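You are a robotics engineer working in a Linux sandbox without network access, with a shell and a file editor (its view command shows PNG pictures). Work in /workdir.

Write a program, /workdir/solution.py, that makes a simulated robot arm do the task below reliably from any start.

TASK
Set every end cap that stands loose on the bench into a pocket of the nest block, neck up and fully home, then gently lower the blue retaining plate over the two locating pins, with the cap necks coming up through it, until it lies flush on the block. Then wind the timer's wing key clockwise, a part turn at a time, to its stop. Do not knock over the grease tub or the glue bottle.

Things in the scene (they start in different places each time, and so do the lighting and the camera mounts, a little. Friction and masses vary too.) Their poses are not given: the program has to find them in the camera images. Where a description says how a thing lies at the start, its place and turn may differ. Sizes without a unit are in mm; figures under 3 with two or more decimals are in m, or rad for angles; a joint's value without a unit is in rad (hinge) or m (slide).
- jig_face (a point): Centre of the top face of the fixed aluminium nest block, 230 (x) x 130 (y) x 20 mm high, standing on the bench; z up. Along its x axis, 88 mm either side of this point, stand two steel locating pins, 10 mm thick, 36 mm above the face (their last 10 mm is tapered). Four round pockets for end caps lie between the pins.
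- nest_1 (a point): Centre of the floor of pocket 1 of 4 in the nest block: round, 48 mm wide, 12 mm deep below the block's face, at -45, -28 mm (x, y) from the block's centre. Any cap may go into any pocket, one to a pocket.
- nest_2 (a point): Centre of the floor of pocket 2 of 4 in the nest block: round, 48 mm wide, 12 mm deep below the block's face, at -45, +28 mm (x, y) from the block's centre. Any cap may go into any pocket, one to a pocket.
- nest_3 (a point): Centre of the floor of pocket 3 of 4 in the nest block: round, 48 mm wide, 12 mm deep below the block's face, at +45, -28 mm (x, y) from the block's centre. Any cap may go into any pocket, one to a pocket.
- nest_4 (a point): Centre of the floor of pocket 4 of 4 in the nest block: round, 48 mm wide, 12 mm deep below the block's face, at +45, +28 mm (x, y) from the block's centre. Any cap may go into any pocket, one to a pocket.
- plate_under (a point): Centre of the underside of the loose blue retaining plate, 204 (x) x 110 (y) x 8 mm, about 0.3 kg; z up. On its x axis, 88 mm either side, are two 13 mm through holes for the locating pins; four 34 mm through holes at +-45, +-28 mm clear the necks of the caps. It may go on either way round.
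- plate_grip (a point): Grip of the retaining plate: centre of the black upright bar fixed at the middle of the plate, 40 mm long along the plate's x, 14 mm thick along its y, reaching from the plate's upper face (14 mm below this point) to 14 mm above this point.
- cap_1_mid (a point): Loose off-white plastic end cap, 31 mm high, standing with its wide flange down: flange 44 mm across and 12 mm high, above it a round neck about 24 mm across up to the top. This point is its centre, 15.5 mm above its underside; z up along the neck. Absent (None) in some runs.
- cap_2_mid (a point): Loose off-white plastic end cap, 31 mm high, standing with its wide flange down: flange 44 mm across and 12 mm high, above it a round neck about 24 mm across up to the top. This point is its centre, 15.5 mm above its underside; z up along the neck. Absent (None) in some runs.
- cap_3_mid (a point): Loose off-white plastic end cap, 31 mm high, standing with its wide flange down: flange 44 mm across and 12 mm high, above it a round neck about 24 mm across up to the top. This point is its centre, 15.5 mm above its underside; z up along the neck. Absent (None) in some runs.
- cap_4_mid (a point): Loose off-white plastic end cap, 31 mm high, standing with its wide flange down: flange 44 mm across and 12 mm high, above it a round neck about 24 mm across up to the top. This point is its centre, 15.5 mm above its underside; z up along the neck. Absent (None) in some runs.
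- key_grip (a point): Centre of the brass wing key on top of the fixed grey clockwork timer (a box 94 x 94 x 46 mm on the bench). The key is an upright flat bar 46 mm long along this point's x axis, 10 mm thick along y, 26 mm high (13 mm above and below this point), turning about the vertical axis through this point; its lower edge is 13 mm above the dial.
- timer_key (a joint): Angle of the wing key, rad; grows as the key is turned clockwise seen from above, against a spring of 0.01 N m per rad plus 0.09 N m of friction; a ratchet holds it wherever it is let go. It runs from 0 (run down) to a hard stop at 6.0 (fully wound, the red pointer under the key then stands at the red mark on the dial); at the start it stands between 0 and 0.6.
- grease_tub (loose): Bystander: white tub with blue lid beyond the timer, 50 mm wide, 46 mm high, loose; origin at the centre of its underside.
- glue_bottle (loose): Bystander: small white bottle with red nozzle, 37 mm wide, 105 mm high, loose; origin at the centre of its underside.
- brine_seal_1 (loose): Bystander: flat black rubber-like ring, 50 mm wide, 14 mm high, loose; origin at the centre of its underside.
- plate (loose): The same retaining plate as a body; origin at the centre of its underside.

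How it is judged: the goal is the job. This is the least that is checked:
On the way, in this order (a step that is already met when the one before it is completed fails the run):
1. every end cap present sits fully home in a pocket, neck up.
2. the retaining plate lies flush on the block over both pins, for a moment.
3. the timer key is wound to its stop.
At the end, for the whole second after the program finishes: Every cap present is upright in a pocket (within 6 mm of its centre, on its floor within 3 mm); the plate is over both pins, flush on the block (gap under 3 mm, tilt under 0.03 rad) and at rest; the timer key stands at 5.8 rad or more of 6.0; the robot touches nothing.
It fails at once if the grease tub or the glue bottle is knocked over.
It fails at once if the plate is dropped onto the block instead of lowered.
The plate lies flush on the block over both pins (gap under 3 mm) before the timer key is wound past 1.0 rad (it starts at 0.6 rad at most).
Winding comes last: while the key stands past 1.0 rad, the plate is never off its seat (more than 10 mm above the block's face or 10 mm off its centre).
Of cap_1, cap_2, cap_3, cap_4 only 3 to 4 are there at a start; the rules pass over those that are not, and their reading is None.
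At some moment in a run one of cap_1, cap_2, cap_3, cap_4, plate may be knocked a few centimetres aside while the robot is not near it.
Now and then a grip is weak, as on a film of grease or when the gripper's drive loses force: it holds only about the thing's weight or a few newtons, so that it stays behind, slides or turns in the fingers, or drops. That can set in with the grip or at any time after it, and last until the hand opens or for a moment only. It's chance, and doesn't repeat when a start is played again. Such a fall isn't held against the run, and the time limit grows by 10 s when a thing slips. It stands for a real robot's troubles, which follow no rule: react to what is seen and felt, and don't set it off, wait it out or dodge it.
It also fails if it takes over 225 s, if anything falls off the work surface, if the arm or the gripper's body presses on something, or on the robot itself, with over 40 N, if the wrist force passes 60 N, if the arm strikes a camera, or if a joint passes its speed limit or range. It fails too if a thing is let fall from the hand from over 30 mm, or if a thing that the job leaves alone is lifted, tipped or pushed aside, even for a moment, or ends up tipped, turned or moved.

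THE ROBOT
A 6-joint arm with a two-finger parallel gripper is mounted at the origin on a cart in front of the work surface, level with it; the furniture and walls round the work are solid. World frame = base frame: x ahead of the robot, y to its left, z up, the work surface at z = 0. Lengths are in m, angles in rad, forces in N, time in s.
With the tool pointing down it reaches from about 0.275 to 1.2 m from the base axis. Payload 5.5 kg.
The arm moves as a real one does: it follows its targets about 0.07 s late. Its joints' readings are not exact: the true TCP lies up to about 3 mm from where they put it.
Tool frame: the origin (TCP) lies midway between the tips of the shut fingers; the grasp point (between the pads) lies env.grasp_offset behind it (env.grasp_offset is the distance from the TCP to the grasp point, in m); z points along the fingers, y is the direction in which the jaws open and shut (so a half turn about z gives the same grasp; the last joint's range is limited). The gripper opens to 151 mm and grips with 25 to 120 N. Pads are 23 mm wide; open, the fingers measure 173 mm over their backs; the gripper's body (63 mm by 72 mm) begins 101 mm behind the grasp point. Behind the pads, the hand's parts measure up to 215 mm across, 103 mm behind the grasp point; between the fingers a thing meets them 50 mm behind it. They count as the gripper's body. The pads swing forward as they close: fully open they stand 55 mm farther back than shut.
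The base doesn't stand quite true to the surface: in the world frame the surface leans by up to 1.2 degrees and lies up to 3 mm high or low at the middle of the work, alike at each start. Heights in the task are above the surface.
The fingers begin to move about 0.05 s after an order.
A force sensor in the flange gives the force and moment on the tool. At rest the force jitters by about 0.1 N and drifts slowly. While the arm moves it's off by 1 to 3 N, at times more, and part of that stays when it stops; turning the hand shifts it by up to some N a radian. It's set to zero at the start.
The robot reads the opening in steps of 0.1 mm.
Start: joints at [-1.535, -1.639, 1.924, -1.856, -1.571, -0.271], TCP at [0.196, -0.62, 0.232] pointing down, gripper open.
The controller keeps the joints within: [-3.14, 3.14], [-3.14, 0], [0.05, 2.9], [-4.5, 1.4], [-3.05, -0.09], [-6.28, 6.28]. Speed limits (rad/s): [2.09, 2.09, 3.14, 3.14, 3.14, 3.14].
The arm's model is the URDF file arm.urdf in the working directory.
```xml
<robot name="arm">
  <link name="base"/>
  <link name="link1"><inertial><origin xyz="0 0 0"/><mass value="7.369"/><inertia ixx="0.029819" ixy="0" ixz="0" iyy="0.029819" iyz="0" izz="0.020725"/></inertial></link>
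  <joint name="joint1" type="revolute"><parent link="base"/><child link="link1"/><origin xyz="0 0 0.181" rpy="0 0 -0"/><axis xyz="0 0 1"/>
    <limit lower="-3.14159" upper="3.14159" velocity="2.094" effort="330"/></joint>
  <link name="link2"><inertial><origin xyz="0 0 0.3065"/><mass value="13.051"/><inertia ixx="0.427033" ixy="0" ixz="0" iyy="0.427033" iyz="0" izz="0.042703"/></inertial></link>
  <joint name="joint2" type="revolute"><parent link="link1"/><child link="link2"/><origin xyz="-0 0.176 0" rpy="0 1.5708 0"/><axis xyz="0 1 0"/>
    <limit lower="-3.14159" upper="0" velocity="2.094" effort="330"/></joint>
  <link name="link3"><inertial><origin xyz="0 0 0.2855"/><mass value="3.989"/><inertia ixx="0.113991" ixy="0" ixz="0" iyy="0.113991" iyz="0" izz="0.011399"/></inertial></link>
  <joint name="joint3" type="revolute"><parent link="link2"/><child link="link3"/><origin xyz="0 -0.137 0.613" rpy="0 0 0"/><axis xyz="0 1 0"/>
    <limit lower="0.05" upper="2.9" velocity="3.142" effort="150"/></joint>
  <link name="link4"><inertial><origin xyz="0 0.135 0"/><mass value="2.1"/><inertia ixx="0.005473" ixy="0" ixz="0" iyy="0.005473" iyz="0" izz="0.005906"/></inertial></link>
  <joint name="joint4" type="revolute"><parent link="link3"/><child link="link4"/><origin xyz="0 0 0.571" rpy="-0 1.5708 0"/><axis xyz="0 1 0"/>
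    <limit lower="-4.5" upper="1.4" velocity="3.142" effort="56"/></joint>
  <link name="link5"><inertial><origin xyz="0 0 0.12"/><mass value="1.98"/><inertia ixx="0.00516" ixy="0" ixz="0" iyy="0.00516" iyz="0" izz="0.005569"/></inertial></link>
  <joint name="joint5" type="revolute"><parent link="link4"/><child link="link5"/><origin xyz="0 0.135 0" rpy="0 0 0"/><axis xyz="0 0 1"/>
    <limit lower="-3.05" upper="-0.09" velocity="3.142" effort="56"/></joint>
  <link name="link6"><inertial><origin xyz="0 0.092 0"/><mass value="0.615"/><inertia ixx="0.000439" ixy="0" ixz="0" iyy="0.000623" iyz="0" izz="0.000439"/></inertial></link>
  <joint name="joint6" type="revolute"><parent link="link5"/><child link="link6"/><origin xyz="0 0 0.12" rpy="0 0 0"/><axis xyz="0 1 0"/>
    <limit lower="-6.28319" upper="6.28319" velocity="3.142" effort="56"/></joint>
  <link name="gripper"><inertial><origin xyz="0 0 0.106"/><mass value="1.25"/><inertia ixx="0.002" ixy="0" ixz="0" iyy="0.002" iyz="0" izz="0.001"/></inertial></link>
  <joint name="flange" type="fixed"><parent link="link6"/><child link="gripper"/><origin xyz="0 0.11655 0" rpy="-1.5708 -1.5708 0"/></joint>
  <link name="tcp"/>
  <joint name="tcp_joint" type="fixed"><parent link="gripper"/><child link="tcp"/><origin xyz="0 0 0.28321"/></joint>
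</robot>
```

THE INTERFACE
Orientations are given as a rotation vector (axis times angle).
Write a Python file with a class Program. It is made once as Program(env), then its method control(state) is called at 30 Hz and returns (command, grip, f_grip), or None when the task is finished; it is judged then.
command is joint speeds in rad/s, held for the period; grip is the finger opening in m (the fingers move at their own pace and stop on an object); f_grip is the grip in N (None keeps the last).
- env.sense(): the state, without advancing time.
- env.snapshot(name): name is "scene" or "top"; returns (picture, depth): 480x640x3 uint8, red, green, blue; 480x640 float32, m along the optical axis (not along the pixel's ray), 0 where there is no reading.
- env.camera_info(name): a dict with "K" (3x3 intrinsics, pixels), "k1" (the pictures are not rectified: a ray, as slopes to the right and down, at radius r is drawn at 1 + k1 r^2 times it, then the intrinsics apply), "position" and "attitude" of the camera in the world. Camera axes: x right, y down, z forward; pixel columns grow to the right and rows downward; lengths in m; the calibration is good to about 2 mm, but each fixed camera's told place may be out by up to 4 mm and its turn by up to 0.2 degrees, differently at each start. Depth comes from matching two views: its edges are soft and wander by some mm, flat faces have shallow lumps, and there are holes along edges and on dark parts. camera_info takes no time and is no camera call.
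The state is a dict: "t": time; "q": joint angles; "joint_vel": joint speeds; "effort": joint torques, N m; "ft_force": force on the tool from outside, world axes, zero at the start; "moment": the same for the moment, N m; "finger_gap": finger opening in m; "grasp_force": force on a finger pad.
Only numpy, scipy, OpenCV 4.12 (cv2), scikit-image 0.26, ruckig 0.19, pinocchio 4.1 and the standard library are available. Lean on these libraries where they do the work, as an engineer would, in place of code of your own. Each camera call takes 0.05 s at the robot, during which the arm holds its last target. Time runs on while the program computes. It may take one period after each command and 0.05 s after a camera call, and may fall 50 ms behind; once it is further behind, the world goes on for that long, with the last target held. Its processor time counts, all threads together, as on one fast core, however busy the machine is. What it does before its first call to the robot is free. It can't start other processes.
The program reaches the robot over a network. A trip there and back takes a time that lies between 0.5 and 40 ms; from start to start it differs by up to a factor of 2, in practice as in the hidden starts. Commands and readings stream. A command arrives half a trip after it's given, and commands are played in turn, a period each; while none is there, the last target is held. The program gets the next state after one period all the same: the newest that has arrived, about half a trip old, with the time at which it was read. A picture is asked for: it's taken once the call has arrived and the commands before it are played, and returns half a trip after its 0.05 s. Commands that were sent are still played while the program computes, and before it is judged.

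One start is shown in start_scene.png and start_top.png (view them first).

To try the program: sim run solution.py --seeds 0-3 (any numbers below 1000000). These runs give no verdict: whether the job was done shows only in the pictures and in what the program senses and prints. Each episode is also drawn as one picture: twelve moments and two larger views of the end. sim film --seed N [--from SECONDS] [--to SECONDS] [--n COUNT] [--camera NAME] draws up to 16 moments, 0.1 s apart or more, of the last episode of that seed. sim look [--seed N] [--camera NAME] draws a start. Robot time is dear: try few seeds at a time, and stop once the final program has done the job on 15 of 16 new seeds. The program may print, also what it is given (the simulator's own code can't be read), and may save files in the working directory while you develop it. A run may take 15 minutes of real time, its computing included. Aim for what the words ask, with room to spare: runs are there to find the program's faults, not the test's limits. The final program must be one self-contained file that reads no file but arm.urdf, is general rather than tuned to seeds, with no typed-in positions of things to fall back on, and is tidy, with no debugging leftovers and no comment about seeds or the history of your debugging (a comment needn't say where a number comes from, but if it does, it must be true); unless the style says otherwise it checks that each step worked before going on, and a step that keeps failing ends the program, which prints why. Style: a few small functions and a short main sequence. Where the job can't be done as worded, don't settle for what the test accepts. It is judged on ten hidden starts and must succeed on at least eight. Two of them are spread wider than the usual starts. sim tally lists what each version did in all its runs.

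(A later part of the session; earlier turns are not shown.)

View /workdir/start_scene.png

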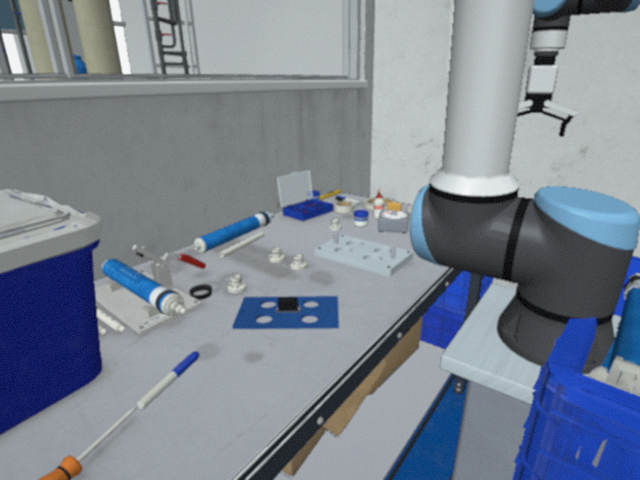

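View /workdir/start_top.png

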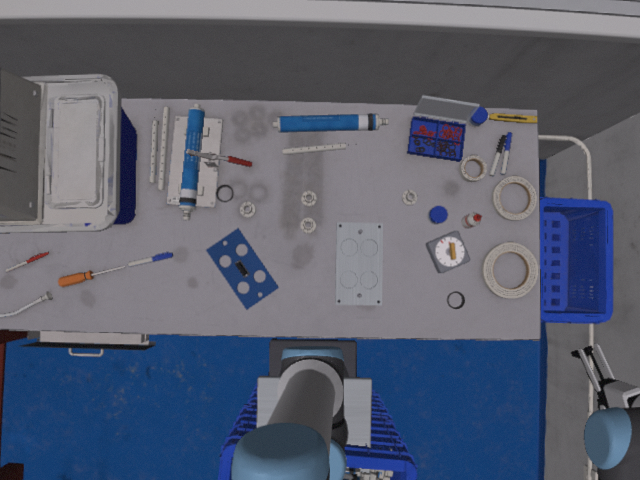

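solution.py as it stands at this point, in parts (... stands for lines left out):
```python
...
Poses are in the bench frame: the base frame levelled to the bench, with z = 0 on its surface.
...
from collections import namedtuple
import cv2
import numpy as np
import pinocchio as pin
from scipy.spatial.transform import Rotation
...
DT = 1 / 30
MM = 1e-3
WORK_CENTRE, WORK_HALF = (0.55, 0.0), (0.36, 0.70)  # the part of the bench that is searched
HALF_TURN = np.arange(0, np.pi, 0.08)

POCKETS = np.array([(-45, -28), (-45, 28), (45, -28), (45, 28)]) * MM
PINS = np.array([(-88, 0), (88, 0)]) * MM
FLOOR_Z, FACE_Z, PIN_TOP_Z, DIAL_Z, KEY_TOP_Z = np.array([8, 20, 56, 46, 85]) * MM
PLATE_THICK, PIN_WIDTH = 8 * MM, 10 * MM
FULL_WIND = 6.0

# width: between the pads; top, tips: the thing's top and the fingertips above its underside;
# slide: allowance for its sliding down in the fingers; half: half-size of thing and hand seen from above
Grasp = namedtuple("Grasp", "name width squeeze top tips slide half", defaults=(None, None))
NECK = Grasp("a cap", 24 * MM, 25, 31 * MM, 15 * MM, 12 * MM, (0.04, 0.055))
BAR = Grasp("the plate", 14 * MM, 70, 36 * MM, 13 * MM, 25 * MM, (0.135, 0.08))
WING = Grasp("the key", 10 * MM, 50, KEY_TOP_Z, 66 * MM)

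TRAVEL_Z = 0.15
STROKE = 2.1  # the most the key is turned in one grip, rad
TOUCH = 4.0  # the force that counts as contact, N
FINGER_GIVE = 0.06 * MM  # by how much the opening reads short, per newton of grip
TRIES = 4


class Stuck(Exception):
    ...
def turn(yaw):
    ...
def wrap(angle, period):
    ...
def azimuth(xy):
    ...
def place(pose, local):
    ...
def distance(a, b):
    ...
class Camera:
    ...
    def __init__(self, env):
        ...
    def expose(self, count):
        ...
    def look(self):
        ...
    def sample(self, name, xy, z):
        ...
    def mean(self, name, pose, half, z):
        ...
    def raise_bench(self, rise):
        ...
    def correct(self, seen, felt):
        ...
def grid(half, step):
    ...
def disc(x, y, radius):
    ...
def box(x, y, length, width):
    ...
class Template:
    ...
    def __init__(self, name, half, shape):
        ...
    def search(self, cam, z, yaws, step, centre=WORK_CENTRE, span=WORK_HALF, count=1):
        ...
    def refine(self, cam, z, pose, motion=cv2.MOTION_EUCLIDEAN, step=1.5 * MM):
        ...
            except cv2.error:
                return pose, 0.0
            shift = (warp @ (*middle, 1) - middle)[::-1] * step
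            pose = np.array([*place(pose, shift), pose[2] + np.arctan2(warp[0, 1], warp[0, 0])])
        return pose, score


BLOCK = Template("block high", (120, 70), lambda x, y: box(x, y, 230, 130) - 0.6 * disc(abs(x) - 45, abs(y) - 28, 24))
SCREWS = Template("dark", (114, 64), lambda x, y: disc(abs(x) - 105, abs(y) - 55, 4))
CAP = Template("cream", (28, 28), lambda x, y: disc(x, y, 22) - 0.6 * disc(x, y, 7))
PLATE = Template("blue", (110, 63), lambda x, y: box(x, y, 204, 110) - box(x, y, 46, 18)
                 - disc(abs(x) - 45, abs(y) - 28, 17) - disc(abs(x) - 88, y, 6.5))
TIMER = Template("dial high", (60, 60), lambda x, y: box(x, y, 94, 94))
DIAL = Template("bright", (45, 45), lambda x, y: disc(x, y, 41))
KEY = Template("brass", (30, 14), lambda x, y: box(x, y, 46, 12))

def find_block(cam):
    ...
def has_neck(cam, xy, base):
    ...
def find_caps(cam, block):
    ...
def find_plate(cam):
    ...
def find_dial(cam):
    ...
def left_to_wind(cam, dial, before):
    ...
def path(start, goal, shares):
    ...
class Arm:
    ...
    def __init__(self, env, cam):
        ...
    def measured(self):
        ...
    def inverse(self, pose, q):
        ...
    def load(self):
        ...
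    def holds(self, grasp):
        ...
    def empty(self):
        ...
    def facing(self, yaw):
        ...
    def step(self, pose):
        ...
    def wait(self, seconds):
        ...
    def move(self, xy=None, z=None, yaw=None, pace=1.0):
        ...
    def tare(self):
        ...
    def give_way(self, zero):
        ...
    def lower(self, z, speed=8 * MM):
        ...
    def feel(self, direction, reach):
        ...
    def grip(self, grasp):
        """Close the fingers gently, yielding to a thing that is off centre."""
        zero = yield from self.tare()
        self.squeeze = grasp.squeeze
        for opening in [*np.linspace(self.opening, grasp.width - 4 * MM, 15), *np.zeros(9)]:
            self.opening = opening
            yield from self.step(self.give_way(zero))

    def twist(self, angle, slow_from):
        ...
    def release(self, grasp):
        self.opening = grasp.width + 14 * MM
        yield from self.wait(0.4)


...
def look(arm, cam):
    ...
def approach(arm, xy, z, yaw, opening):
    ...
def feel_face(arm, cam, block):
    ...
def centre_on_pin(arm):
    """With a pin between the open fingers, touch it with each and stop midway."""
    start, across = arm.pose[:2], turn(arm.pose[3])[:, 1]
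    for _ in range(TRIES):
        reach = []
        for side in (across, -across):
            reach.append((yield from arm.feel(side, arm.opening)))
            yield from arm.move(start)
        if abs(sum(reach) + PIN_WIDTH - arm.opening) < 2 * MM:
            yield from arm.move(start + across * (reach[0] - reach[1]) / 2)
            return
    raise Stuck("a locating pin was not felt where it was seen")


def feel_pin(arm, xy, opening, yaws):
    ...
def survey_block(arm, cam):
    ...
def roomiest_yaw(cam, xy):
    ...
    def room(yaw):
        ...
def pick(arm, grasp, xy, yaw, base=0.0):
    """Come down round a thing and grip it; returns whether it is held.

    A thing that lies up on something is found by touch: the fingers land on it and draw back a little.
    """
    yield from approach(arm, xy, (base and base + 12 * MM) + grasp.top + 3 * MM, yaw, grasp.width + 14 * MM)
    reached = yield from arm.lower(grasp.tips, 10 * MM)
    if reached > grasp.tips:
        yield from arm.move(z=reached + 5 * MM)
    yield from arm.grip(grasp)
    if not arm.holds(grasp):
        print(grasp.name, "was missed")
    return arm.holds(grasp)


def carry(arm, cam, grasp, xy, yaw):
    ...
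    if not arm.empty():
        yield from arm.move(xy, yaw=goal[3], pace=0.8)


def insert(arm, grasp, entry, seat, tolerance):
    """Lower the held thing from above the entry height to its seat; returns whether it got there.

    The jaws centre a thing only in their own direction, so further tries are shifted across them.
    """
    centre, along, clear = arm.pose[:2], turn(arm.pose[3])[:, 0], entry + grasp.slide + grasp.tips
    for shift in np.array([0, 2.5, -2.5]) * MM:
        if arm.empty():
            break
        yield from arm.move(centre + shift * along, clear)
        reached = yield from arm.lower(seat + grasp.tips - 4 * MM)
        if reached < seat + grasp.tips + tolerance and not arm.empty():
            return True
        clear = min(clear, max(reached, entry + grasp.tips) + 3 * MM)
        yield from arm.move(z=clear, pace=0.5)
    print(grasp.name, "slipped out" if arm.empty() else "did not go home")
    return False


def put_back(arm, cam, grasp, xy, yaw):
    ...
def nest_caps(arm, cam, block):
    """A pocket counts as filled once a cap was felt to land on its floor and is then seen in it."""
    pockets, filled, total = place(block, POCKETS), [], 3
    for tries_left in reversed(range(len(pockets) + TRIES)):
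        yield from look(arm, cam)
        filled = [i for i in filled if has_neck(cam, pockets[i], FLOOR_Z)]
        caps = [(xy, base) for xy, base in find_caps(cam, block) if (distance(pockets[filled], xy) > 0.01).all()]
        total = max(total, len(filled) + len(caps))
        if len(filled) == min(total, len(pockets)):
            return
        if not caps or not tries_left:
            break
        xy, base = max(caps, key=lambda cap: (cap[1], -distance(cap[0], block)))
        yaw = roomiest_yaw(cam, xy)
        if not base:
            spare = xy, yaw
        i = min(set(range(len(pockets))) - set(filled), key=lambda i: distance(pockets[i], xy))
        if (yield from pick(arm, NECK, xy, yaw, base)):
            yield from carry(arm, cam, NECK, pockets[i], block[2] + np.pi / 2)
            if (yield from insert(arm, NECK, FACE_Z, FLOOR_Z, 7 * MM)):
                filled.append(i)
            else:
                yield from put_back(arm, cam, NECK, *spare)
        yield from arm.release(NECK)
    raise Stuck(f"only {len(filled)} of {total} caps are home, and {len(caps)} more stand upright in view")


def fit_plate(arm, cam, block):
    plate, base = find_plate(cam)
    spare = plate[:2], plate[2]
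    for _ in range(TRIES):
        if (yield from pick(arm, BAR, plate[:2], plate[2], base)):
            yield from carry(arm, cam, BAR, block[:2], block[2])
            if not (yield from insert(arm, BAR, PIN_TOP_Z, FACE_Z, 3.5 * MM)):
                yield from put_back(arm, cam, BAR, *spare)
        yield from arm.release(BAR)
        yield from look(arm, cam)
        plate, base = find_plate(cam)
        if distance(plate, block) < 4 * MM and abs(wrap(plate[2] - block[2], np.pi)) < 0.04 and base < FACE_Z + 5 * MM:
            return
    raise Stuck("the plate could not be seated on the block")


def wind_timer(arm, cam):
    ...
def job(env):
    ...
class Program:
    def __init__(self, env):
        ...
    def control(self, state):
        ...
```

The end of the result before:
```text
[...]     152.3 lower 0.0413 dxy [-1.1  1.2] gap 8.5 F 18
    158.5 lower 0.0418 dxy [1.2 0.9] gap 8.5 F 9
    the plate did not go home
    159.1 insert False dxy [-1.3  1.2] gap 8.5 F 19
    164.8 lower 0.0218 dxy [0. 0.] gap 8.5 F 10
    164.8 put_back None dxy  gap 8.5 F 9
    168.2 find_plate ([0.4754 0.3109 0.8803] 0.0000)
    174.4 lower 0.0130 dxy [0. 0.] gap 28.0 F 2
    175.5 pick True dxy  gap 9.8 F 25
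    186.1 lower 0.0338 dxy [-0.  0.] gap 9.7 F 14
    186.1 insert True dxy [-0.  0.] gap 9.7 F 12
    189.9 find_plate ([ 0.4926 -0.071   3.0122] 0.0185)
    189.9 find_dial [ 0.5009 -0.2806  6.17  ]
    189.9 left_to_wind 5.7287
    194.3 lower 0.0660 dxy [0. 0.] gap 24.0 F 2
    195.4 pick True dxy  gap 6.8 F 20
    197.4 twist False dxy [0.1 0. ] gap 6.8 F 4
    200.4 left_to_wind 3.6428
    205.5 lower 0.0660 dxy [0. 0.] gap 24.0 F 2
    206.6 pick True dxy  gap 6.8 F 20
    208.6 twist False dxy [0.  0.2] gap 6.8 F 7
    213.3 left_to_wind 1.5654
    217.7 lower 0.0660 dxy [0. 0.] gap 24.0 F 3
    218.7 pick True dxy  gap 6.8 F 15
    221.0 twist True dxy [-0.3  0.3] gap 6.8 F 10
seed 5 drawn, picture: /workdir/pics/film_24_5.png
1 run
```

```bash
cd /workdir; python - <<'E'
s=open('solution.py').read()
def rep(a,b):
    global s
    assert s.count(a)==1,a
    s=s.replace(a,b)
i,j=s.index("# width: between"),s.index("TRAVEL_Z =")
s=s[:i]+'''# width, opening: the jaws' gap when holding and when open; squeeze: the grip in N;
# top, tips: heights of the thing's top and of the fingertips while it stands on the bench;
# slide: allowance for its sliding down in the fingers; half: half-size of thing and hand from above
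Grasp = namedtuple("Grasp", "name width opening squeeze top tips slide half", defaults=(None, None))
NECK = Grasp("a cap", 24 * MM, 38 * MM, 25, 31 * MM, 15 * MM, 12 * MM, (0.04, 0.055))
BAR = Grasp("the plate", 14 * MM, 42 * MM, 70, 36 * MM, 13 * MM, 25 * MM, (0.135, 0.08))
WING = Grasp("the key", 10 * MM, 26 * MM, 50, KEY_TOP_Z, 66 * MM)

'''+s[j:]
rep("self.opening = grasp.width + 14 * MM","self.opening = grasp.opening")
rep('''    yield from approach(arm, xy, (base and base + 12 * MM) + grasp.top + 3 * MM, yaw, grasp.width + 14 * MM)
    reached = yield from arm.lower(grasp.tips, 10 * MM)''','''    yield from approach(arm, xy, base + grasp.top + (15 if base else 3) * MM, yaw, grasp.opening)
    reached = yield from arm.lower(grasp.tips, 9 * MM)''')
rep('''        clear = min(clear, max(reached, entry + grasp.tips) + 3 * MM)
        yield from arm.move(z=clear, pace=0.5)
''','''        clear = min(clear, max(reached, entry + grasp.tips) + 3 * MM)
        yield from arm.move(z=clear, pace=0.5)
        if reached < entry + grasp.tips - 10 * MM:
            break
''')
rep("so further tries are shifted across them.","so if it is stopped at the entry,\n    further tries are shifted across them.")
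rep('''def fit_plate(arm, cam, block):
''','''def fit_plate(arm, cam, block):
    """A plate that lies askew on something is first laid flat where it started."""
''')
rep('''            yield from carry(arm, cam, BAR, block[:2], block[2])
            if not (yield from insert(''','''            if not base:
                yield from carry(arm, cam, BAR, block[:2], block[2])
            if base or not (yield from insert(''')
rep('''        if distance(plate, block) < 4 * MM and abs(wrap(plate[2] - block[2], np.pi)) < 0.04 and base < FACE_Z + 5 * MM:
''','''        in_line = distance(plate, block) < 4 * MM and abs(wrap(plate[2] - block[2], np.pi)) < 0.04
        if in_line and base < FACE_Z + 5 * MM:
''')
rep('''    for _ in range(TRIES):
        if (yield from pick(arm, BAR''','''    for _ in range(TRIES + 1):
        if (yield from pick(arm, BAR''')
rep("np.linspace(self.opening, grasp.width - 4 * MM, 15)","np.arange(self.opening, grasp.width - 4 * MM, -40 * MM * DT)")
rep('''BLOCK = Template("block high", (120, 70), lambda x, y: box(x, y, 230, 130) - 0.6 * disc(abs(x) - 45, abs(y) - 28, 24))
SCREWS = Template("dark", (114, 64), lambda x, y: disc(abs(x) - 105, abs(y) - 55, 4))''','''BLOCK = Template("block high", (120, 70), lambda x, y: box(x, y, 230, 130)
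                 - 0.6 * disc(abs(x) - 45, abs(y) - 28, 24))
SCREWS = Template("dark", (114, 64), lambda x, y: disc(abs(x) - 105, abs(y) - 55, 4))  # in the block's corners''')
open('solution.py','w').write(s)
E
sed -i 's/;_pk.dump((_S\[.rays.\].astype(.f4.),_S\[.shots.\])/;_pk.dump((_S["rays"].astype("f4"),_S["shots"][:2]+_S["shots"][2:][-6:])/' trace.txt
cat solution.py; awk 'length>120' solution.py
sed -i "s/'a cap':\[(7,0),(-45,0)\],'the plate':\[(12,25)\]/'a cap':[(-40,0)],'the plate':[(-10,18)]/" inj2.txt; cat solution.py trace.txt inj2.txt > dbg2.py; sim run dbg2.py --seeds 8 --film
```

```text
"""Nest the end caps, lower the retaining plate over them, then wind the timer.

Poses are in the bench frame: the base frame levelled to the bench, with z = 0 on its surface.
Things have poses (x, y, yaw), the tool has (x, y, z, yaw) and always points down.
Whatever takes time is a generator that yields one command per control period.
"""
from collections import namedtuple

import cv2
import numpy as np
import pinocchio as pin
from scipy.spatial.transform import Rotation

cv2.setNumThreads(1)

DT = 1 / 30
MM = 1e-3
WORK_CENTRE, WORK_HALF = (0.55, 0.0), (0.36, 0.70)  # the part of the bench that is searched
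HALF_TURN = np.arange(0, np.pi, 0.08)

POCKETS = np.array([(-45, -28), (-45, 28), (45, -28), (45, 28)]) * MM
PINS = np.array([(-88, 0), (88, 0)]) * MM
FLOOR_Z, FACE_Z, PIN_TOP_Z, DIAL_Z, KEY_TOP_Z = np.array([8, 20, 56, 46, 85]) * MM
PLATE_THICK, PIN_WIDTH = 8 * MM, 10 * MM
FULL_WIND = 6.0

# width, opening: the jaws' gap when holding and when open; squeeze: the grip in N;
# top, tips: heights of the thing's top and of the fingertips while it stands on the bench;
# slide: allowance for its sliding down in the fingers; half: half-size of thing and hand from above
Grasp = namedtuple("Grasp", "name width opening squeeze top tips slide half", defaults=(None, None))
NECK = Grasp("a cap", 24 * MM, 38 * MM, 25, 31 * MM, 15 * MM, 12 * MM, (0.04, 0.055))
BAR = Grasp("the plate", 14 * MM, 42 * MM, 70, 36 * MM, 13 * MM, 25 * MM, (0.135, 0.08))
WING = Grasp("the key", 10 * MM, 26 * MM, 50, KEY_TOP_Z, 66 * MM)

TRAVEL_Z = 0.15
STROKE = 2.1  # the most the key is turned in one grip, rad
TOUCH = 4.0  # the force that counts as contact, N
FINGER_GIVE = 0.06 * MM  # by how much the opening reads short, per newton of grip
TRIES = 4


class Stuck(Exception):
    """A step keeps failing."""


def turn(yaw):
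    return np.array([[np.cos(yaw), -np.sin(yaw)], [np.sin(yaw), np.cos(yaw)]])


def wrap(angle, period):
    return (angle + period / 2) % period - period / 2


def azimuth(xy):
    return np.arctan2(xy[1], xy[0])


def place(pose, local):
    return pose[:2] + local @ turn(pose[2]).T


def distance(a, b):
    return np.linalg.norm(a[..., :2] - b[..., :2], axis=-1)


# ---------------------------------------------------------------- seeing

class Camera:
    """The top camera: levels the bench frame and turns pictures into maps of height and colour."""

    def __init__(self, env):
        self.env = env
        info = env.camera_info("top")
        self.K, self.k1 = info["K"], info["k1"]
        pixels = np.mgrid[:640, :480].T.reshape(-1, 1, 2).astype(np.float32)
        slopes = cv2.undistortPoints(pixels, self.K, np.array([self.k1, 0, 0, 0])).reshape(480, 640, 2)
        self.rays = np.dstack([slopes, np.ones((480, 640))])
        rot = Rotation.from_rotvec(info["attitude"]).as_matrix()
        rgb, depth = self.expose(4)
        points = self.rays @ rot.T * depth[..., None] + info["position"] - (*WORK_CENTRE, 0)
        near = (abs(points) < (*WORK_HALF, 0.03)).all(-1)
        xy1, z = np.c_[points[near][:, :2], np.ones(near.sum())], points[near][:, 2]
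        plane = np.array([0, 0, np.median(z)])
        for band in np.array([12, 8, 5, 4, 4, 4]) * MM:
            flat = abs(xy1 @ plane - z) < band
            plane = np.linalg.lstsq(xy1[flat], z[flat], rcond=None)[0]
        self.tilt = Rotation.from_rotvec([plane[1], -plane[0], 0]).as_matrix()
        self.origin = self.tilt[:, 2] * (self.tilt[:2, 2] @ WORK_CENTRE)
        self.rot, self.position = self.tilt.T @ rot, (info["position"] - self.origin) @ self.tilt
        self.depth_bias = plane[2]
        self.bench_colour = np.median(rgb[near][flat], axis=0)

    def expose(self, count):
        shots = [self.env.snapshot("top") for _ in range(count)]
        rgb = sum(picture.astype(np.float32) for picture, _ in shots) / count
        total = cv2.blur(sum(depth for _, depth in shots), (3, 3))
        seen = cv2.blur(sum((depth > 0).astype(np.float32) for _, depth in shots), (3, 3))
        return rgb, np.where(seen > 0.05, total / np.maximum(seen, 0.05), np.nan)

    def look(self):
        rgb, depth = self.expose(3)
        points = self.rays @ self.rot.T * depth[..., None] + self.position - (0, 0, self.depth_bias)
        height = np.nan_to_num(points[..., 2]).astype(np.float32)
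        self.things = points[(height > 0.013) & (abs(points[..., :2] - WORK_CENTRE) < WORK_HALF).all(-1)]
        r, g, b = cv2.split(rgb / self.bench_colour)
        grey = (r + g + b) / 3
        filled = cv2.morphologyEx(grey, cv2.MORPH_CLOSE, np.ones((7, 7)))
        self.maps = {"height": height,
                     "block high": np.clip(height / FACE_Z, 0, 1.5),
                     "dial high": np.clip(height / DIAL_Z, 0, 1),
                     "bright": np.maximum(filled, 1),
                     "dark": filled - grey,
                     "cream": np.clip((r + g) / 2 - b, -0.03, 0.15),
                     "blue": np.clip(b - r, 0, 0.4),
                     "brass": np.clip(g - b, 0.1, 0.4),
                     "red": r - 2 * g + b}

    def sample(self, name, xy, z):
        """A map's values at a 2-D array of places on the plane at height z."""
        ray = (np.dstack([xy, np.full(xy.shape[:2], z)]) - self.position) @ self.rot
        slope = ray[..., :2] / ray[..., 2:]
        slope *= 1 + self.k1 * (slope ** 2).sum(-1, keepdims=True)
        pixels = (slope * self.K.diagonal()[:2] + self.K[:2, 2]).astype(np.float32)
        values = cv2.remap(self.maps[name], pixels, None, cv2.INTER_LINEAR, borderMode=cv2.BORDER_REPLICATE)
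        return values.astype(np.float32)

    def mean(self, name, pose, half, z):
        return self.sample(name, place(pose, grid(half, 2 * MM)), z).mean()

    def raise_bench(self, rise):
        """Move the bench frame's zero of height up."""
        self.origin = self.origin + self.tilt[:, 2] * rise
        self.position = self.position - (0, 0, rise)
        self.depth_bias -= rise

    def correct(self, seen, felt):
        """Shift and turn the camera so that a pose it has seen falls on the pose that was felt."""
        spin = Rotation.from_rotvec([0, 0, felt[2] - seen[2]]).as_matrix()
        self.position = spin @ (self.position - (*seen[:2], 0)) + (*felt[:2], 0)
        self.rot = spin @ self.rot


def grid(half, step):
    nx, ny = (int(round(h / step)) for h in half)
    return np.mgrid[-nx:nx + 1, -ny:ny + 1].transpose(1, 2, 0) * step


def disc(x, y, radius):
    return np.clip(0.5 + (radius - np.hypot(x, y)) / 3, 0, 1)


def box(x, y, length, width):
    return np.clip(0.5 + np.minimum(length / 2 - abs(x), width / 2 - abs(y)) / 3, 0, 1)


class Template:
    """How a thing shows in one of the camera's maps; shape(x, y) and half (its window) are in mm."""

    def __init__(self, name, half, shape):
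        self.name, self.half = name, np.array(half) * MM
        self.draw = lambda xy: shape(xy[..., 0] / MM, xy[..., 1] / MM).astype(np.float32)

    def search(self, cam, z, yaws, step, centre=WORK_CENTRE, span=WORK_HALF, count=1):
        """The best matching poses on a coarse grid."""
        window = grid([np.hypot(*self.half)] * 2 if len(yaws) > 1 else self.half, step)
        places = centre + grid(span + window[-1, -1], step)
        area = cam.sample(self.name, places, z)
        scores = np.array([cv2.matchTemplate(area, self.draw(window @ turn(yaw)), cv2.TM_CCOEFF_NORMED)
                           for yaw in yaws])
        nx, ny = np.array(window.shape[:2]) // 2
        places, poses = places[nx:-nx, ny:-ny], []
        for _ in range(count):
            k, i, j = np.unravel_index(scores.argmax(), scores.shape)
            poses.append(np.array([*places[i, j], yaws[k]]))
            scores[:, distance(places, places[i, j]) < self.half.min()] = -1
        return poses

    def refine(self, cam, z, pose, motion=cv2.MOTION_EUCLIDEAN, step=1.5 * MM):
        """The pose to a fraction of a pixel, and how well the picture matches there (0 to 1)."""
        window = grid(self.half, step)
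        middle = (np.array(window.shape[1::-1]) - 1) / 2
        for blur in (9, 3):
            try:
                score, warp = cv2.findTransformECC(
                    self.draw(window), cam.sample(self.name, place(pose, window), z),
                    np.eye(2, 3, dtype=np.float32), motion, (3, 25, 1e-4), None, blur)
            except cv2.error:
                return pose, 0.0
            shift = (warp @ (*middle, 1) - middle)[::-1] * step
            pose = np.array([*place(pose, shift), pose[2] + np.arctan2(warp[0, 1], warp[0, 0])])
        return pose, score


BLOCK = Template("block high", (120, 70), lambda x, y: box(x, y, 230, 130)
                 - 0.6 * disc(abs(x) - 45, abs(y) - 28, 24))
SCREWS = Template("dark", (114, 64), lambda x, y: disc(abs(x) - 105, abs(y) - 55, 4))  # in the block's corners
CAP = Template("cream", (28, 28), lambda x, y: disc(x, y, 22) - 0.6 * disc(x, y, 7))
PLATE = Template("blue", (110, 63), lambda x, y: box(x, y, 204, 110) - box(x, y, 46, 18)
                 - disc(abs(x) - 45, abs(y) - 28, 17) - disc(abs(x) - 88, y, 6.5))
TIMER = Template("dial high", (60, 60), lambda x, y: box(x, y, 94, 94))
DIAL = Template("bright", (45, 45), lambda x, y: disc(x, y, 41))
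KEY = Template("brass", (30, 14), lambda x, y: box(x, y, 46, 12))


def find_block(cam):
    pose, = BLOCK.search(cam, FACE_Z, HALF_TURN, 6 * MM)
    pose, = SCREWS.search(cam, FACE_Z, pose[2] + np.linspace(-0.12, 0.12, 13), 2 * MM, pose[:2], (0.015, 0.015))
    pose, score = SCREWS.refine(cam, FACE_Z, pose)
    if score < 0.4:
        raise Stuck("the nest block is not to be seen")
    return np.array([*pose[:2], wrap(pose[2], np.pi)])


def has_neck(cam, xy, base):
    """A cap's neck shows as dark rings, where bench and pocket floor are plain."""
    return cam.mean("dark", (*xy, 0), (0.012, 0.012), base + 0.02) > 0.045


def find_caps(cam, block):
    """The upright caps: the place of each and the height of what it stands on."""
    caps = []
    for pose in CAP.search(cam, 9 * MM, [0], 3 * MM, count=10):
        base = FACE_Z * (abs((pose[:2] - block[:2]) @ turn(block[2])) < (0.115, 0.065)).all()
        if distance(place(block, POCKETS), pose).min() < 5 * MM:
            base = FLOOR_Z
        pose, score = CAP.refine(cam, base + 9 * MM, pose, cv2.MOTION_TRANSLATION)
        rise = cam.mean("height", pose, (0.012, 0.012), base + 0.02) - base
        if score > 0.77 and 2 * MM < rise < 32 * MM and has_neck(cam, pose[:2], base):
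            caps.append((pose[:2], base))
    return caps


def find_plate(cam):
    """The plate's pose and the height of its underside."""
    pose, = PLATE.search(cam, PLATE_THICK, HALF_TURN, 5 * MM)
    base = cam.mean("height", pose, (0.09, 0.045), PLATE_THICK) - PLATE_THICK
    base = base if base > 6 * MM else 0.0
    pose, score = PLATE.refine(cam, base + 5 * MM, pose)
    if score < 0.7:
        raise Stuck("the plate is not to be seen")
    return pose, base


def find_dial(cam):
    """The dial's centre and the direction of its red mark."""
    poses = TIMER.search(cam, DIAL_Z, HALF_TURN[:20], 6 * MM, count=3)
    pose, score = max((DIAL.refine(cam, DIAL_Z, p, cv2.MOTION_TRANSLATION) for p in poses), key=lambda fit: fit[1])
    if score < 0.7:
        raise Stuck("the timer is not to be seen")
    angles = np.arange(0, 2 * np.pi, 0.01)
    rim = np.array([33, 35, 37])[:, None, None] * MM * np.c_[np.cos(angles), np.sin(angles)]
    return np.array([*pose[:2], angles[cam.sample("red", pose[:2] + rim, DIAL_Z).sum(0).argmax()]])


def left_to_wind(cam, dial, before):
    """The key's angle to the red mark. The key repeats every half turn, so the last reading decides."""
    z = KEY_TOP_Z - 8 * MM
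    pose, = KEY.search(cam, z, HALF_TURN, 2 * MM, dial[:2], (0.006, 0.006))
    pose, score = KEY.refine(cam, z, pose)
    if score < 0.7:
        raise Stuck("the key is not to be seen")
    halfway = before - STROKE / 2
    return halfway + wrap(pose[2] - dial[2] - halfway, np.pi)


# ---------------------------------------------------------------- moving

def path(start, goal, shares):
    """Tool poses between two poses, swinging round the base."""
    a, b = (np.array([np.hypot(*p[:2]), azimuth(p), p[2], p[3]]) for p in (start, goal))
    radius, angle, z, yaw = (a + np.outer(shares, b - a)).T
    return np.c_[radius * np.cos(angle), radius * np.sin(angle), z, yaw]


class Arm:
    """Tool motions in the bench frame, free or guided by the force sensor."""

    def __init__(self, env, cam):
        self.cam = cam
        self.model = pin.buildModelFromUrdf("arm.urdf")
        self.data = self.model.createData()
        self.tcp = self.model.getFrameId("tcp")
        self.state = env.sense()
        self.q = np.array(self.state["q"])
        self.pose = self.home = self.measured()
        self.opening, self.squeeze = 0.0, 25.0

    def measured(self):
        pin.framesForwardKinematics(self.model, self.data, np.asarray(self.state["q"]))
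        frame = self.data.oMf[self.tcp]
        x_axis = frame.rotation[:, 0] @ self.cam.tilt
        return np.array([*(frame.translation - self.cam.origin) @ self.cam.tilt, azimuth(x_axis)])

    def inverse(self, pose, q):
        position = self.cam.origin + self.cam.tilt @ pose[:3]
        rot = self.cam.tilt @ pin.rpy.rpyToMatrix(np.pi, 0, pose[3])
        for _ in range(3):
            jacobian = pin.computeFrameJacobian(self.model, self.data, q, self.tcp, pin.LOCAL_WORLD_ALIGNED)
            frame = pin.updateFramePlacement(self.model, self.data, self.tcp)
            q = q + np.linalg.solve(jacobian, np.r_[position - frame.translation, pin.log3(rot @ frame.rotation.T)])
        return q

    def load(self):
        """Force on the tool and moment about the vertical."""
        return np.r_[self.state["ft_force"] @ self.cam.tilt, self.state["moment"] @ self.cam.tilt[:, 2]]

    def holds(self, grasp):
        return abs(self.state["finger_gap"] + FINGER_GIVE * grasp.squeeze - grasp.width) < 2.5 * MM

    def empty(self):
        return self.state["finger_gap"] < 5 * MM

    def facing(self, yaw):
        """The nearest tool yaw that gives the same grasp."""
        return self.pose[3] + wrap(yaw - self.pose[3], np.pi)

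    def step(self, pose):
        speed = (self.inverse(pose, self.q) - self.q) / DT
        speed /= max(1, np.max(abs(speed) / (0.75 * self.model.velocityLimit)))
        self.q, self.pose = self.q + speed * DT, pose
        self.state = yield speed, self.opening, self.squeeze

    def wait(self, seconds):
        for _ in range(round(seconds / DT)):
            yield from self.step(self.pose)

    def move(self, xy=None, z=None, yaw=None, pace=1.0):
        """A minimum-jerk move; what is not given stays as it is."""
        goal = np.hstack([old if new is None else new for old, new in zip(np.split(self.pose, [2, 3]), (xy, z, yaw))])
        length, swing = np.linalg.norm((goal - self.pose)[:3]), azimuth(goal) - azimuth(self.pose)
        spin = goal[3] - self.pose[3] - swing
        seconds = max(1.9 * np.sqrt(length), 0.1 + 1.25 * abs(swing), 0.25 + 0.8 * abs(spin)) / pace
        u = np.linspace(0, 1, int(seconds / DT) + 1)[1:]
        for pose in path(self.pose, goal, u ** 3 * (10 - 15 * u + 6 * u ** 2)):
            yield from self.step(pose)

    def tare(self):
        yield from self.wait(0.17)
        zero = 0
        for _ in range(3):
            yield from self.wait(DT)
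            zero += self.load() / 3
        return zero

    def give_way(self, zero):
        """The next target, moved sideways so as to relieve any side force."""
        force = (self.load() - zero)[:2]
        return self.pose + (*(force - np.clip(force, -2, 2)) * 0.25 * MM * DT, 0, 0)

    def lower(self, z, speed=8 * MM):
        """Creep down to z, sliding off slopes; returns the height at which the tool stopped."""
        zero = yield from self.tare()
        lowest, stalled, pressing = np.inf, 0, 0
        while self.pose[2] > z and stalled < 12:
            now, pose = self.measured()[2], self.give_way(zero)
            pressing = 6 if (self.load() - zero)[2] > TOUCH else pressing - 1
            pose[2] = now - 0.2 * MM if pressing > 0 else pose[2] - speed * DT
            lowest, stalled = (now, 0) if now < lowest - 0.3 * MM else (lowest, stalled + 1)
            yield from self.step(pose)
        return self.measured()[2] if stalled >= 12 else z

    def feel(self, direction, reach):
        """Slide sideways until a finger touches; returns how far the tool went."""
        zero = yield from self.tare()
        start, stride = self.pose[:2], 15 * MM * DT
        for _ in range(int(reach / stride)):
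            yield from self.step(self.pose + (*direction * stride, 0, 0))
            if (zero - self.load())[:2] @ direction > TOUCH:
                break
        return (self.measured()[:2] - start) @ direction

    def grip(self, grasp):
        """Close the fingers gently, yielding to a thing that is off centre."""
        zero = yield from self.tare()
        self.squeeze = grasp.squeeze
        for opening in [*np.arange(self.opening, grasp.width - 4 * MM, -40 * MM * DT), *np.zeros(9)]:
            self.opening = opening
            yield from self.step(self.give_way(zero))

    def twist(self, angle, slow_from):
        """Turn clockwise until the angle is done or the key resists; returns whether it resisted."""
        zero = yield from self.tare()
        turned, speed = 0.0, 0.0
        while turned < angle and self.holds(WING):
            if (self.load() - zero)[3] > 0.4:
                yield from self.step(self.pose + (0, 0, 0, wrap(self.measured()[3] - self.pose[3], np.pi)))
                return True
            speed = min(speed + 4 * DT, 1.3, 0.25 + 4 * max(slow_from - turned, 0))
            turned += speed * DT
            yield from self.step(self.give_way(zero) - (0, 0, 0, speed * DT))
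        return False

    def release(self, grasp):
        self.opening = grasp.opening
        yield from self.wait(0.4)


# ---------------------------------------------------------------- the job

def look(arm, cam):
    """Take the arm out of the picture and look."""
    if distance(arm.pose, arm.home) > MM:
        yield from arm.move(z=max(arm.pose[2], TRAVEL_Z))
        yield from arm.move(arm.home[:2], arm.home[2], arm.home[3])
    cam.look()


def approach(arm, xy, z, yaw, opening):
    arm.opening = opening
    yield from arm.move(xy, TRAVEL_Z, arm.facing(yaw))
    yield from arm.move(z=z)


def feel_face(arm, cam, block):
    """Touch the block's face and set the bench frame's height by it."""
    lowest = FACE_Z - 10 * MM
    yield from approach(arm, block[:2], FACE_Z + 10 * MM, block[2], 0.0)
    face = yield from arm.lower(lowest, 6 * MM)
    if face <= lowest:
        raise Stuck("the block's face was not felt")
    cam.raise_bench(face - FACE_Z)
    arm.pose = arm.pose - (0, 0, face - FACE_Z, 0)


def centre_on_pin(arm):
    """With a pin between the open fingers, touch it with each and stop midway."""
    start, across = arm.pose[:2], turn(arm.pose[3])[:, 1]
    for _ in range(TRIES):
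        reach = []
        for side in (across, -across):
            reach.append((yield from arm.feel(side, arm.opening)))
            yield from arm.move(start)
        if abs(sum(reach) + PIN_WIDTH - arm.opening) < 2 * MM:
            yield from arm.move(start + across * (reach[0] - reach[1]) / 2)
            return
    raise Stuck("a locating pin was not felt where it was seen")


def feel_pin(arm, xy, opening, yaws):
    """A pin's place, made exact in the direction of the jaws at each of the tool yaws."""
    yield from arm.move(z=PIN_TOP_Z + 15 * MM)
    arm.opening = opening
    yield from arm.move(xy, yaw=arm.facing(yaws[0]))
    yield from arm.move(z=PIN_TOP_Z + 3 * MM)
    if (yield from arm.lower(PIN_TOP_Z - 6 * MM)) > PIN_TOP_Z - 6 * MM:
        raise Stuck("a finger came down on a locating pin")
    yield from arm.move(z=FACE_Z + 18 * MM)
    for yaw in yaws:
        yield from arm.move(yaw=arm.facing(yaw))
        yield from centre_on_pin(arm)
    return arm.pose[:2]


def survey_block(arm, cam):
    """Find the block, feel its face and both pins, and correct the camera by what was felt."""
    yield from look(arm, cam)
    yield from feel_face(arm, cam, find_block(cam))
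    seen = find_block(cam)
    first, second = place(seen, PINS)
    near = yield from feel_pin(arm, first, 36 * MM, (seen[2] + np.pi / 2, seen[2]))
    far = yield from feel_pin(arm, near + second - first, 22 * MM, (seen[2],))
    felt = np.array([*(near + far) / 2, azimuth(far - near)])
    cam.correct(seen, felt)
    return felt


def roomiest_yaw(cam, xy):
    """The tool yaw at which the fingers, which widen upwards, stay farthest from a cap's neighbours."""
    others = cam.things[(distance(cam.things, xy) > 0.028) & (distance(cam.things, xy) < 0.12)]

    def room(yaw):
        along, across = abs((others[:, :2] - xy) @ turn(yaw)).T
        return np.maximum(along - 0.015, across - 0.025 - 0.4 * others[:, 2]).min(initial=0.03)
    return max(HALF_TURN, key=room)


def pick(arm, grasp, xy, yaw, base=0.0):
    """Come down round a thing and grip it; returns whether it is held.

    A thing that lies up on something is found by touch: the fingers land on it and draw back a little.
    """
    yield from approach(arm, xy, base + grasp.top + (15 if base else 3) * MM, yaw, grasp.opening)
    reached = yield from arm.lower(grasp.tips, 9 * MM)
    if reached > grasp.tips:
        yield from arm.move(z=reached + 5 * MM)
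    yield from arm.grip(grasp)
    if not arm.holds(grasp):
        print(grasp.name, "was missed")
    return arm.holds(grasp)


def carry(arm, cam, grasp, xy, yaw):
    """Lift the held thing clear of what lies under its way and take it over xy."""
    goal, tall = np.array([*xy, 0, arm.facing(yaw)]), cam.things[cam.things[:, 2] > 0.045]
    under = np.any([(abs((tall[:, :2] - pose[:2]) @ turn(pose[3])) < grasp.half).all(1)
                    for pose in path(arm.pose, goal, np.linspace(0, 1, 20))], axis=0)
    top = max(PIN_TOP_Z, 1.15 * tall[under, 2].max(initial=0))  # thin tops read low
    yield from arm.move(z=top + grasp.slide + grasp.tips, pace=0.8)
    if not arm.empty():
        yield from arm.move(xy, yaw=goal[3], pace=0.8)


def insert(arm, grasp, entry, seat, tolerance):
    """Lower the held thing from above the entry height to its seat; returns whether it got there.

    The jaws centre a thing only in their own direction, so if it is stopped at the entry,
    further tries are shifted across them.
    """
    centre, along, clear = arm.pose[:2], turn(arm.pose[3])[:, 0], entry + grasp.slide + grasp.tips
    for shift in np.array([0, 2.5, -2.5]) * MM:
        if arm.empty():
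            break
        yield from arm.move(centre + shift * along, clear)
        reached = yield from arm.lower(seat + grasp.tips - 4 * MM)
        if reached < seat + grasp.tips + tolerance and not arm.empty():
            return True
        clear = min(clear, max(reached, entry + grasp.tips) + 3 * MM)
        yield from arm.move(z=clear, pace=0.5)
        if reached < entry + grasp.tips - 10 * MM:
            break
    print(grasp.name, "slipped out" if arm.empty() else "did not go home")
    return False


def put_back(arm, cam, grasp, xy, yaw):
    """Set whatever is still held down on the bench, to be gripped afresh."""
    yield from carry(arm, cam, grasp, xy, yaw)
    if not arm.empty():
        yield from arm.move(z=grasp.slide + grasp.tips + 5 * MM)
        yield from arm.lower(grasp.tips - 4 * MM)


def nest_caps(arm, cam, block):
    """A pocket counts as filled once a cap was felt to land on its floor and is then seen in it."""
    pockets, filled, total = place(block, POCKETS), [], 3
    for tries_left in reversed(range(len(pockets) + TRIES)):
        yield from look(arm, cam)
        filled = [i for i in filled if has_neck(cam, pockets[i], FLOOR_Z)]
        caps = [(xy, base) for xy, base in find_caps(cam, block) if (distance(pockets[filled], xy) > 0.01).all()]
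        total = max(total, len(filled) + len(caps))
        if len(filled) == min(total, len(pockets)):
            return
        if not caps or not tries_left:
            break
        xy, base = max(caps, key=lambda cap: (cap[1], -distance(cap[0], block)))
        yaw = roomiest_yaw(cam, xy)
        if not base:
            spare = xy, yaw
        i = min(set(range(len(pockets))) - set(filled), key=lambda i: distance(pockets[i], xy))
        if (yield from pick(arm, NECK, xy, yaw, base)):
            yield from carry(arm, cam, NECK, pockets[i], block[2] + np.pi / 2)
            if (yield from insert(arm, NECK, FACE_Z, FLOOR_Z, 7 * MM)):
                filled.append(i)
            else:
                yield from put_back(arm, cam, NECK, *spare)
        yield from arm.release(NECK)
    raise Stuck(f"only {len(filled)} of {total} caps are home, and {len(caps)} more stand upright in view")


def fit_plate(arm, cam, block):
    """A plate that lies askew on something is first laid flat where it started."""
    plate, base = find_plate(cam)
    spare = plate[:2], plate[2]
    for _ in range(TRIES + 1):
        if (yield from pick(arm, BAR, plate[:2], plate[2], base)):
            if not base:
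                yield from carry(arm, cam, BAR, block[:2], block[2])
            if base or not (yield from insert(arm, BAR, PIN_TOP_Z, FACE_Z, 3.5 * MM)):
                yield from put_back(arm, cam, BAR, *spare)
        yield from arm.release(BAR)
        yield from look(arm, cam)
        plate, base = find_plate(cam)
        in_line = distance(plate, block) < 4 * MM and abs(wrap(plate[2] - block[2], np.pi)) < 0.04
        if in_line and base < FACE_Z + 5 * MM:
            return
    raise Stuck("the plate could not be seated on the block")


def wind_timer(arm, cam):
    """Wind in strokes until the stop is felt and the key is then seen to point at the red mark."""
    dial = find_dial(cam)
    left = left_to_wind(cam, dial, FULL_WIND)
    for _ in range(round(FULL_WIND / STROKE) + TRIES):
        stopped = False
        if (yield from pick(arm, WING, dial[:2], dial[2] + left)):
            stopped = yield from arm.twist(min(STROKE, left + 0.25), left - 0.1)
        yield from arm.release(WING)
        yield from look(arm, cam)
        left = left_to_wind(cam, dial, left)
        if stopped and abs(left) < 0.15:
            return
    raise Stuck(f"the key stays {left:.2f} rad short of its stop")


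def job(env):
    cam = Camera(env)
    arm = Arm(env, cam)
    try:
        block = yield from survey_block(arm, cam)
        yield from nest_caps(arm, cam, block)
        yield from fit_plate(arm, cam, block)
        yield from wind_timer(arm, cam)
        print("done: caps nested, plate seated, timer wound")
    except Stuck as reason:
        print("stopped:", reason)


class Program:
    def __init__(self, env):
        self.steps, self.started = job(env), False

    def control(self, state):
        try:
            command = self.steps.send(state if self.started else None)
        except StopIteration:
            return None
        self.started = True
        return command
seed 8: stopped at 91.83 s: the force at the wrist passed 60 N (91.83 s, 0.4 s of it while the program computed)
  peaks (forces smoothed over 0.04 s; joint_speed as a share of its limit): {'wrist_N': 63.2, 'joint_speed': 0.7}
  printed:
    0.3 find_block [0.4504 0.0364 0.1729]
    5.5 lower 0.0190 dxy [-0.2  0. ] gap 0.0 F 23
    5.5 find_block [0.4504 0.0364 0.1729]
    9.0 lower 0.0500 dxy [0. 0.] gap 35.9 F 2
    20.1 lower 0.0500 dxy [0. 0.] gap 22.0 F 2
    22.8 survey_block [0.4494 0.0393 0.1726] dxy  gap 22.0 F 20
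    26.2 find_caps (([ 0.5835 -0.1288] 0.0000) ([ 0.6219 -0.197 ] 0.0000) ([ 0.6341 -0.0069] 0.0000))
    31.1 lower 0.0150 dxy [0. 0.] gap 38.0 F 2
    32.1 pick True dxy  gap 22.1 F 10
    inject set-down (-40, 0)
    36.6 lower 0.0344 dxy [0. 0.] gap 22.0 F 14
    38.5 put_back None dxy  gap 0.0 F 2
    41.0 find_caps (([ 0.5834 -0.1288] 0.0000) ([ 0.6218 -0.1969] 0.0000) ([0.4599 0.0124] 0.0200))
    48.5 lower 0.0277 dxy [-0.  0.] gap 38.0 F 12
    49.8 pick True dxy  gap 22.2 F 11
    55.0 lower 0.0211 dxy [-0.  0.] gap 22.1 F 16
    55.0 insert True dxy [-0. -0.] gap 22.1 F 14
    57.8 find_caps (([ 0.5835 -0.1288] 0.0000) ([ 0.6219 -0.1969] 0.0000) ([0.4994 0.0192] 0.0080))
    63.2 lower 0.0150 dxy [0. 0.] gap 38.0 F 2
    64.3 pick True dxy  gap 22.0 F 13
    70.4 lower 0.0225 dxy [-0.  0.] gap 21.9 F 14
    70.4 insert True dxy [-0.  0.] gap 21.9 F 13
    73.2 find_caps (([ 0.6218 -0.1969] 0.0000) ([0.4994 0.0191] 0.0080) ([0.4101 0.0035] 0.0080))
    77.8 lower 0.0150 dxy [0. 0.] gap 38.0 F 2
    78.8 pick True dxy  gap 21.9 F 10
    85.8 lower 0.0227 dxy [-0.  0.] gap 21.9 F 14
    85.8 insert True dxy [-0.  0.] gap 21.9 F 12
    88.7 find_caps (([0.4895 0.0741] 0.0080) ([0.4994 0.0192] 0.0080) ([0.4101 0.0036] 0.0080))
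    88.7 find_plate ([0.5614 0.3404 1.9252] 0.0000)
seed 8 drawn, picture: /workdir/pics/film_25_8.png
1 run
```

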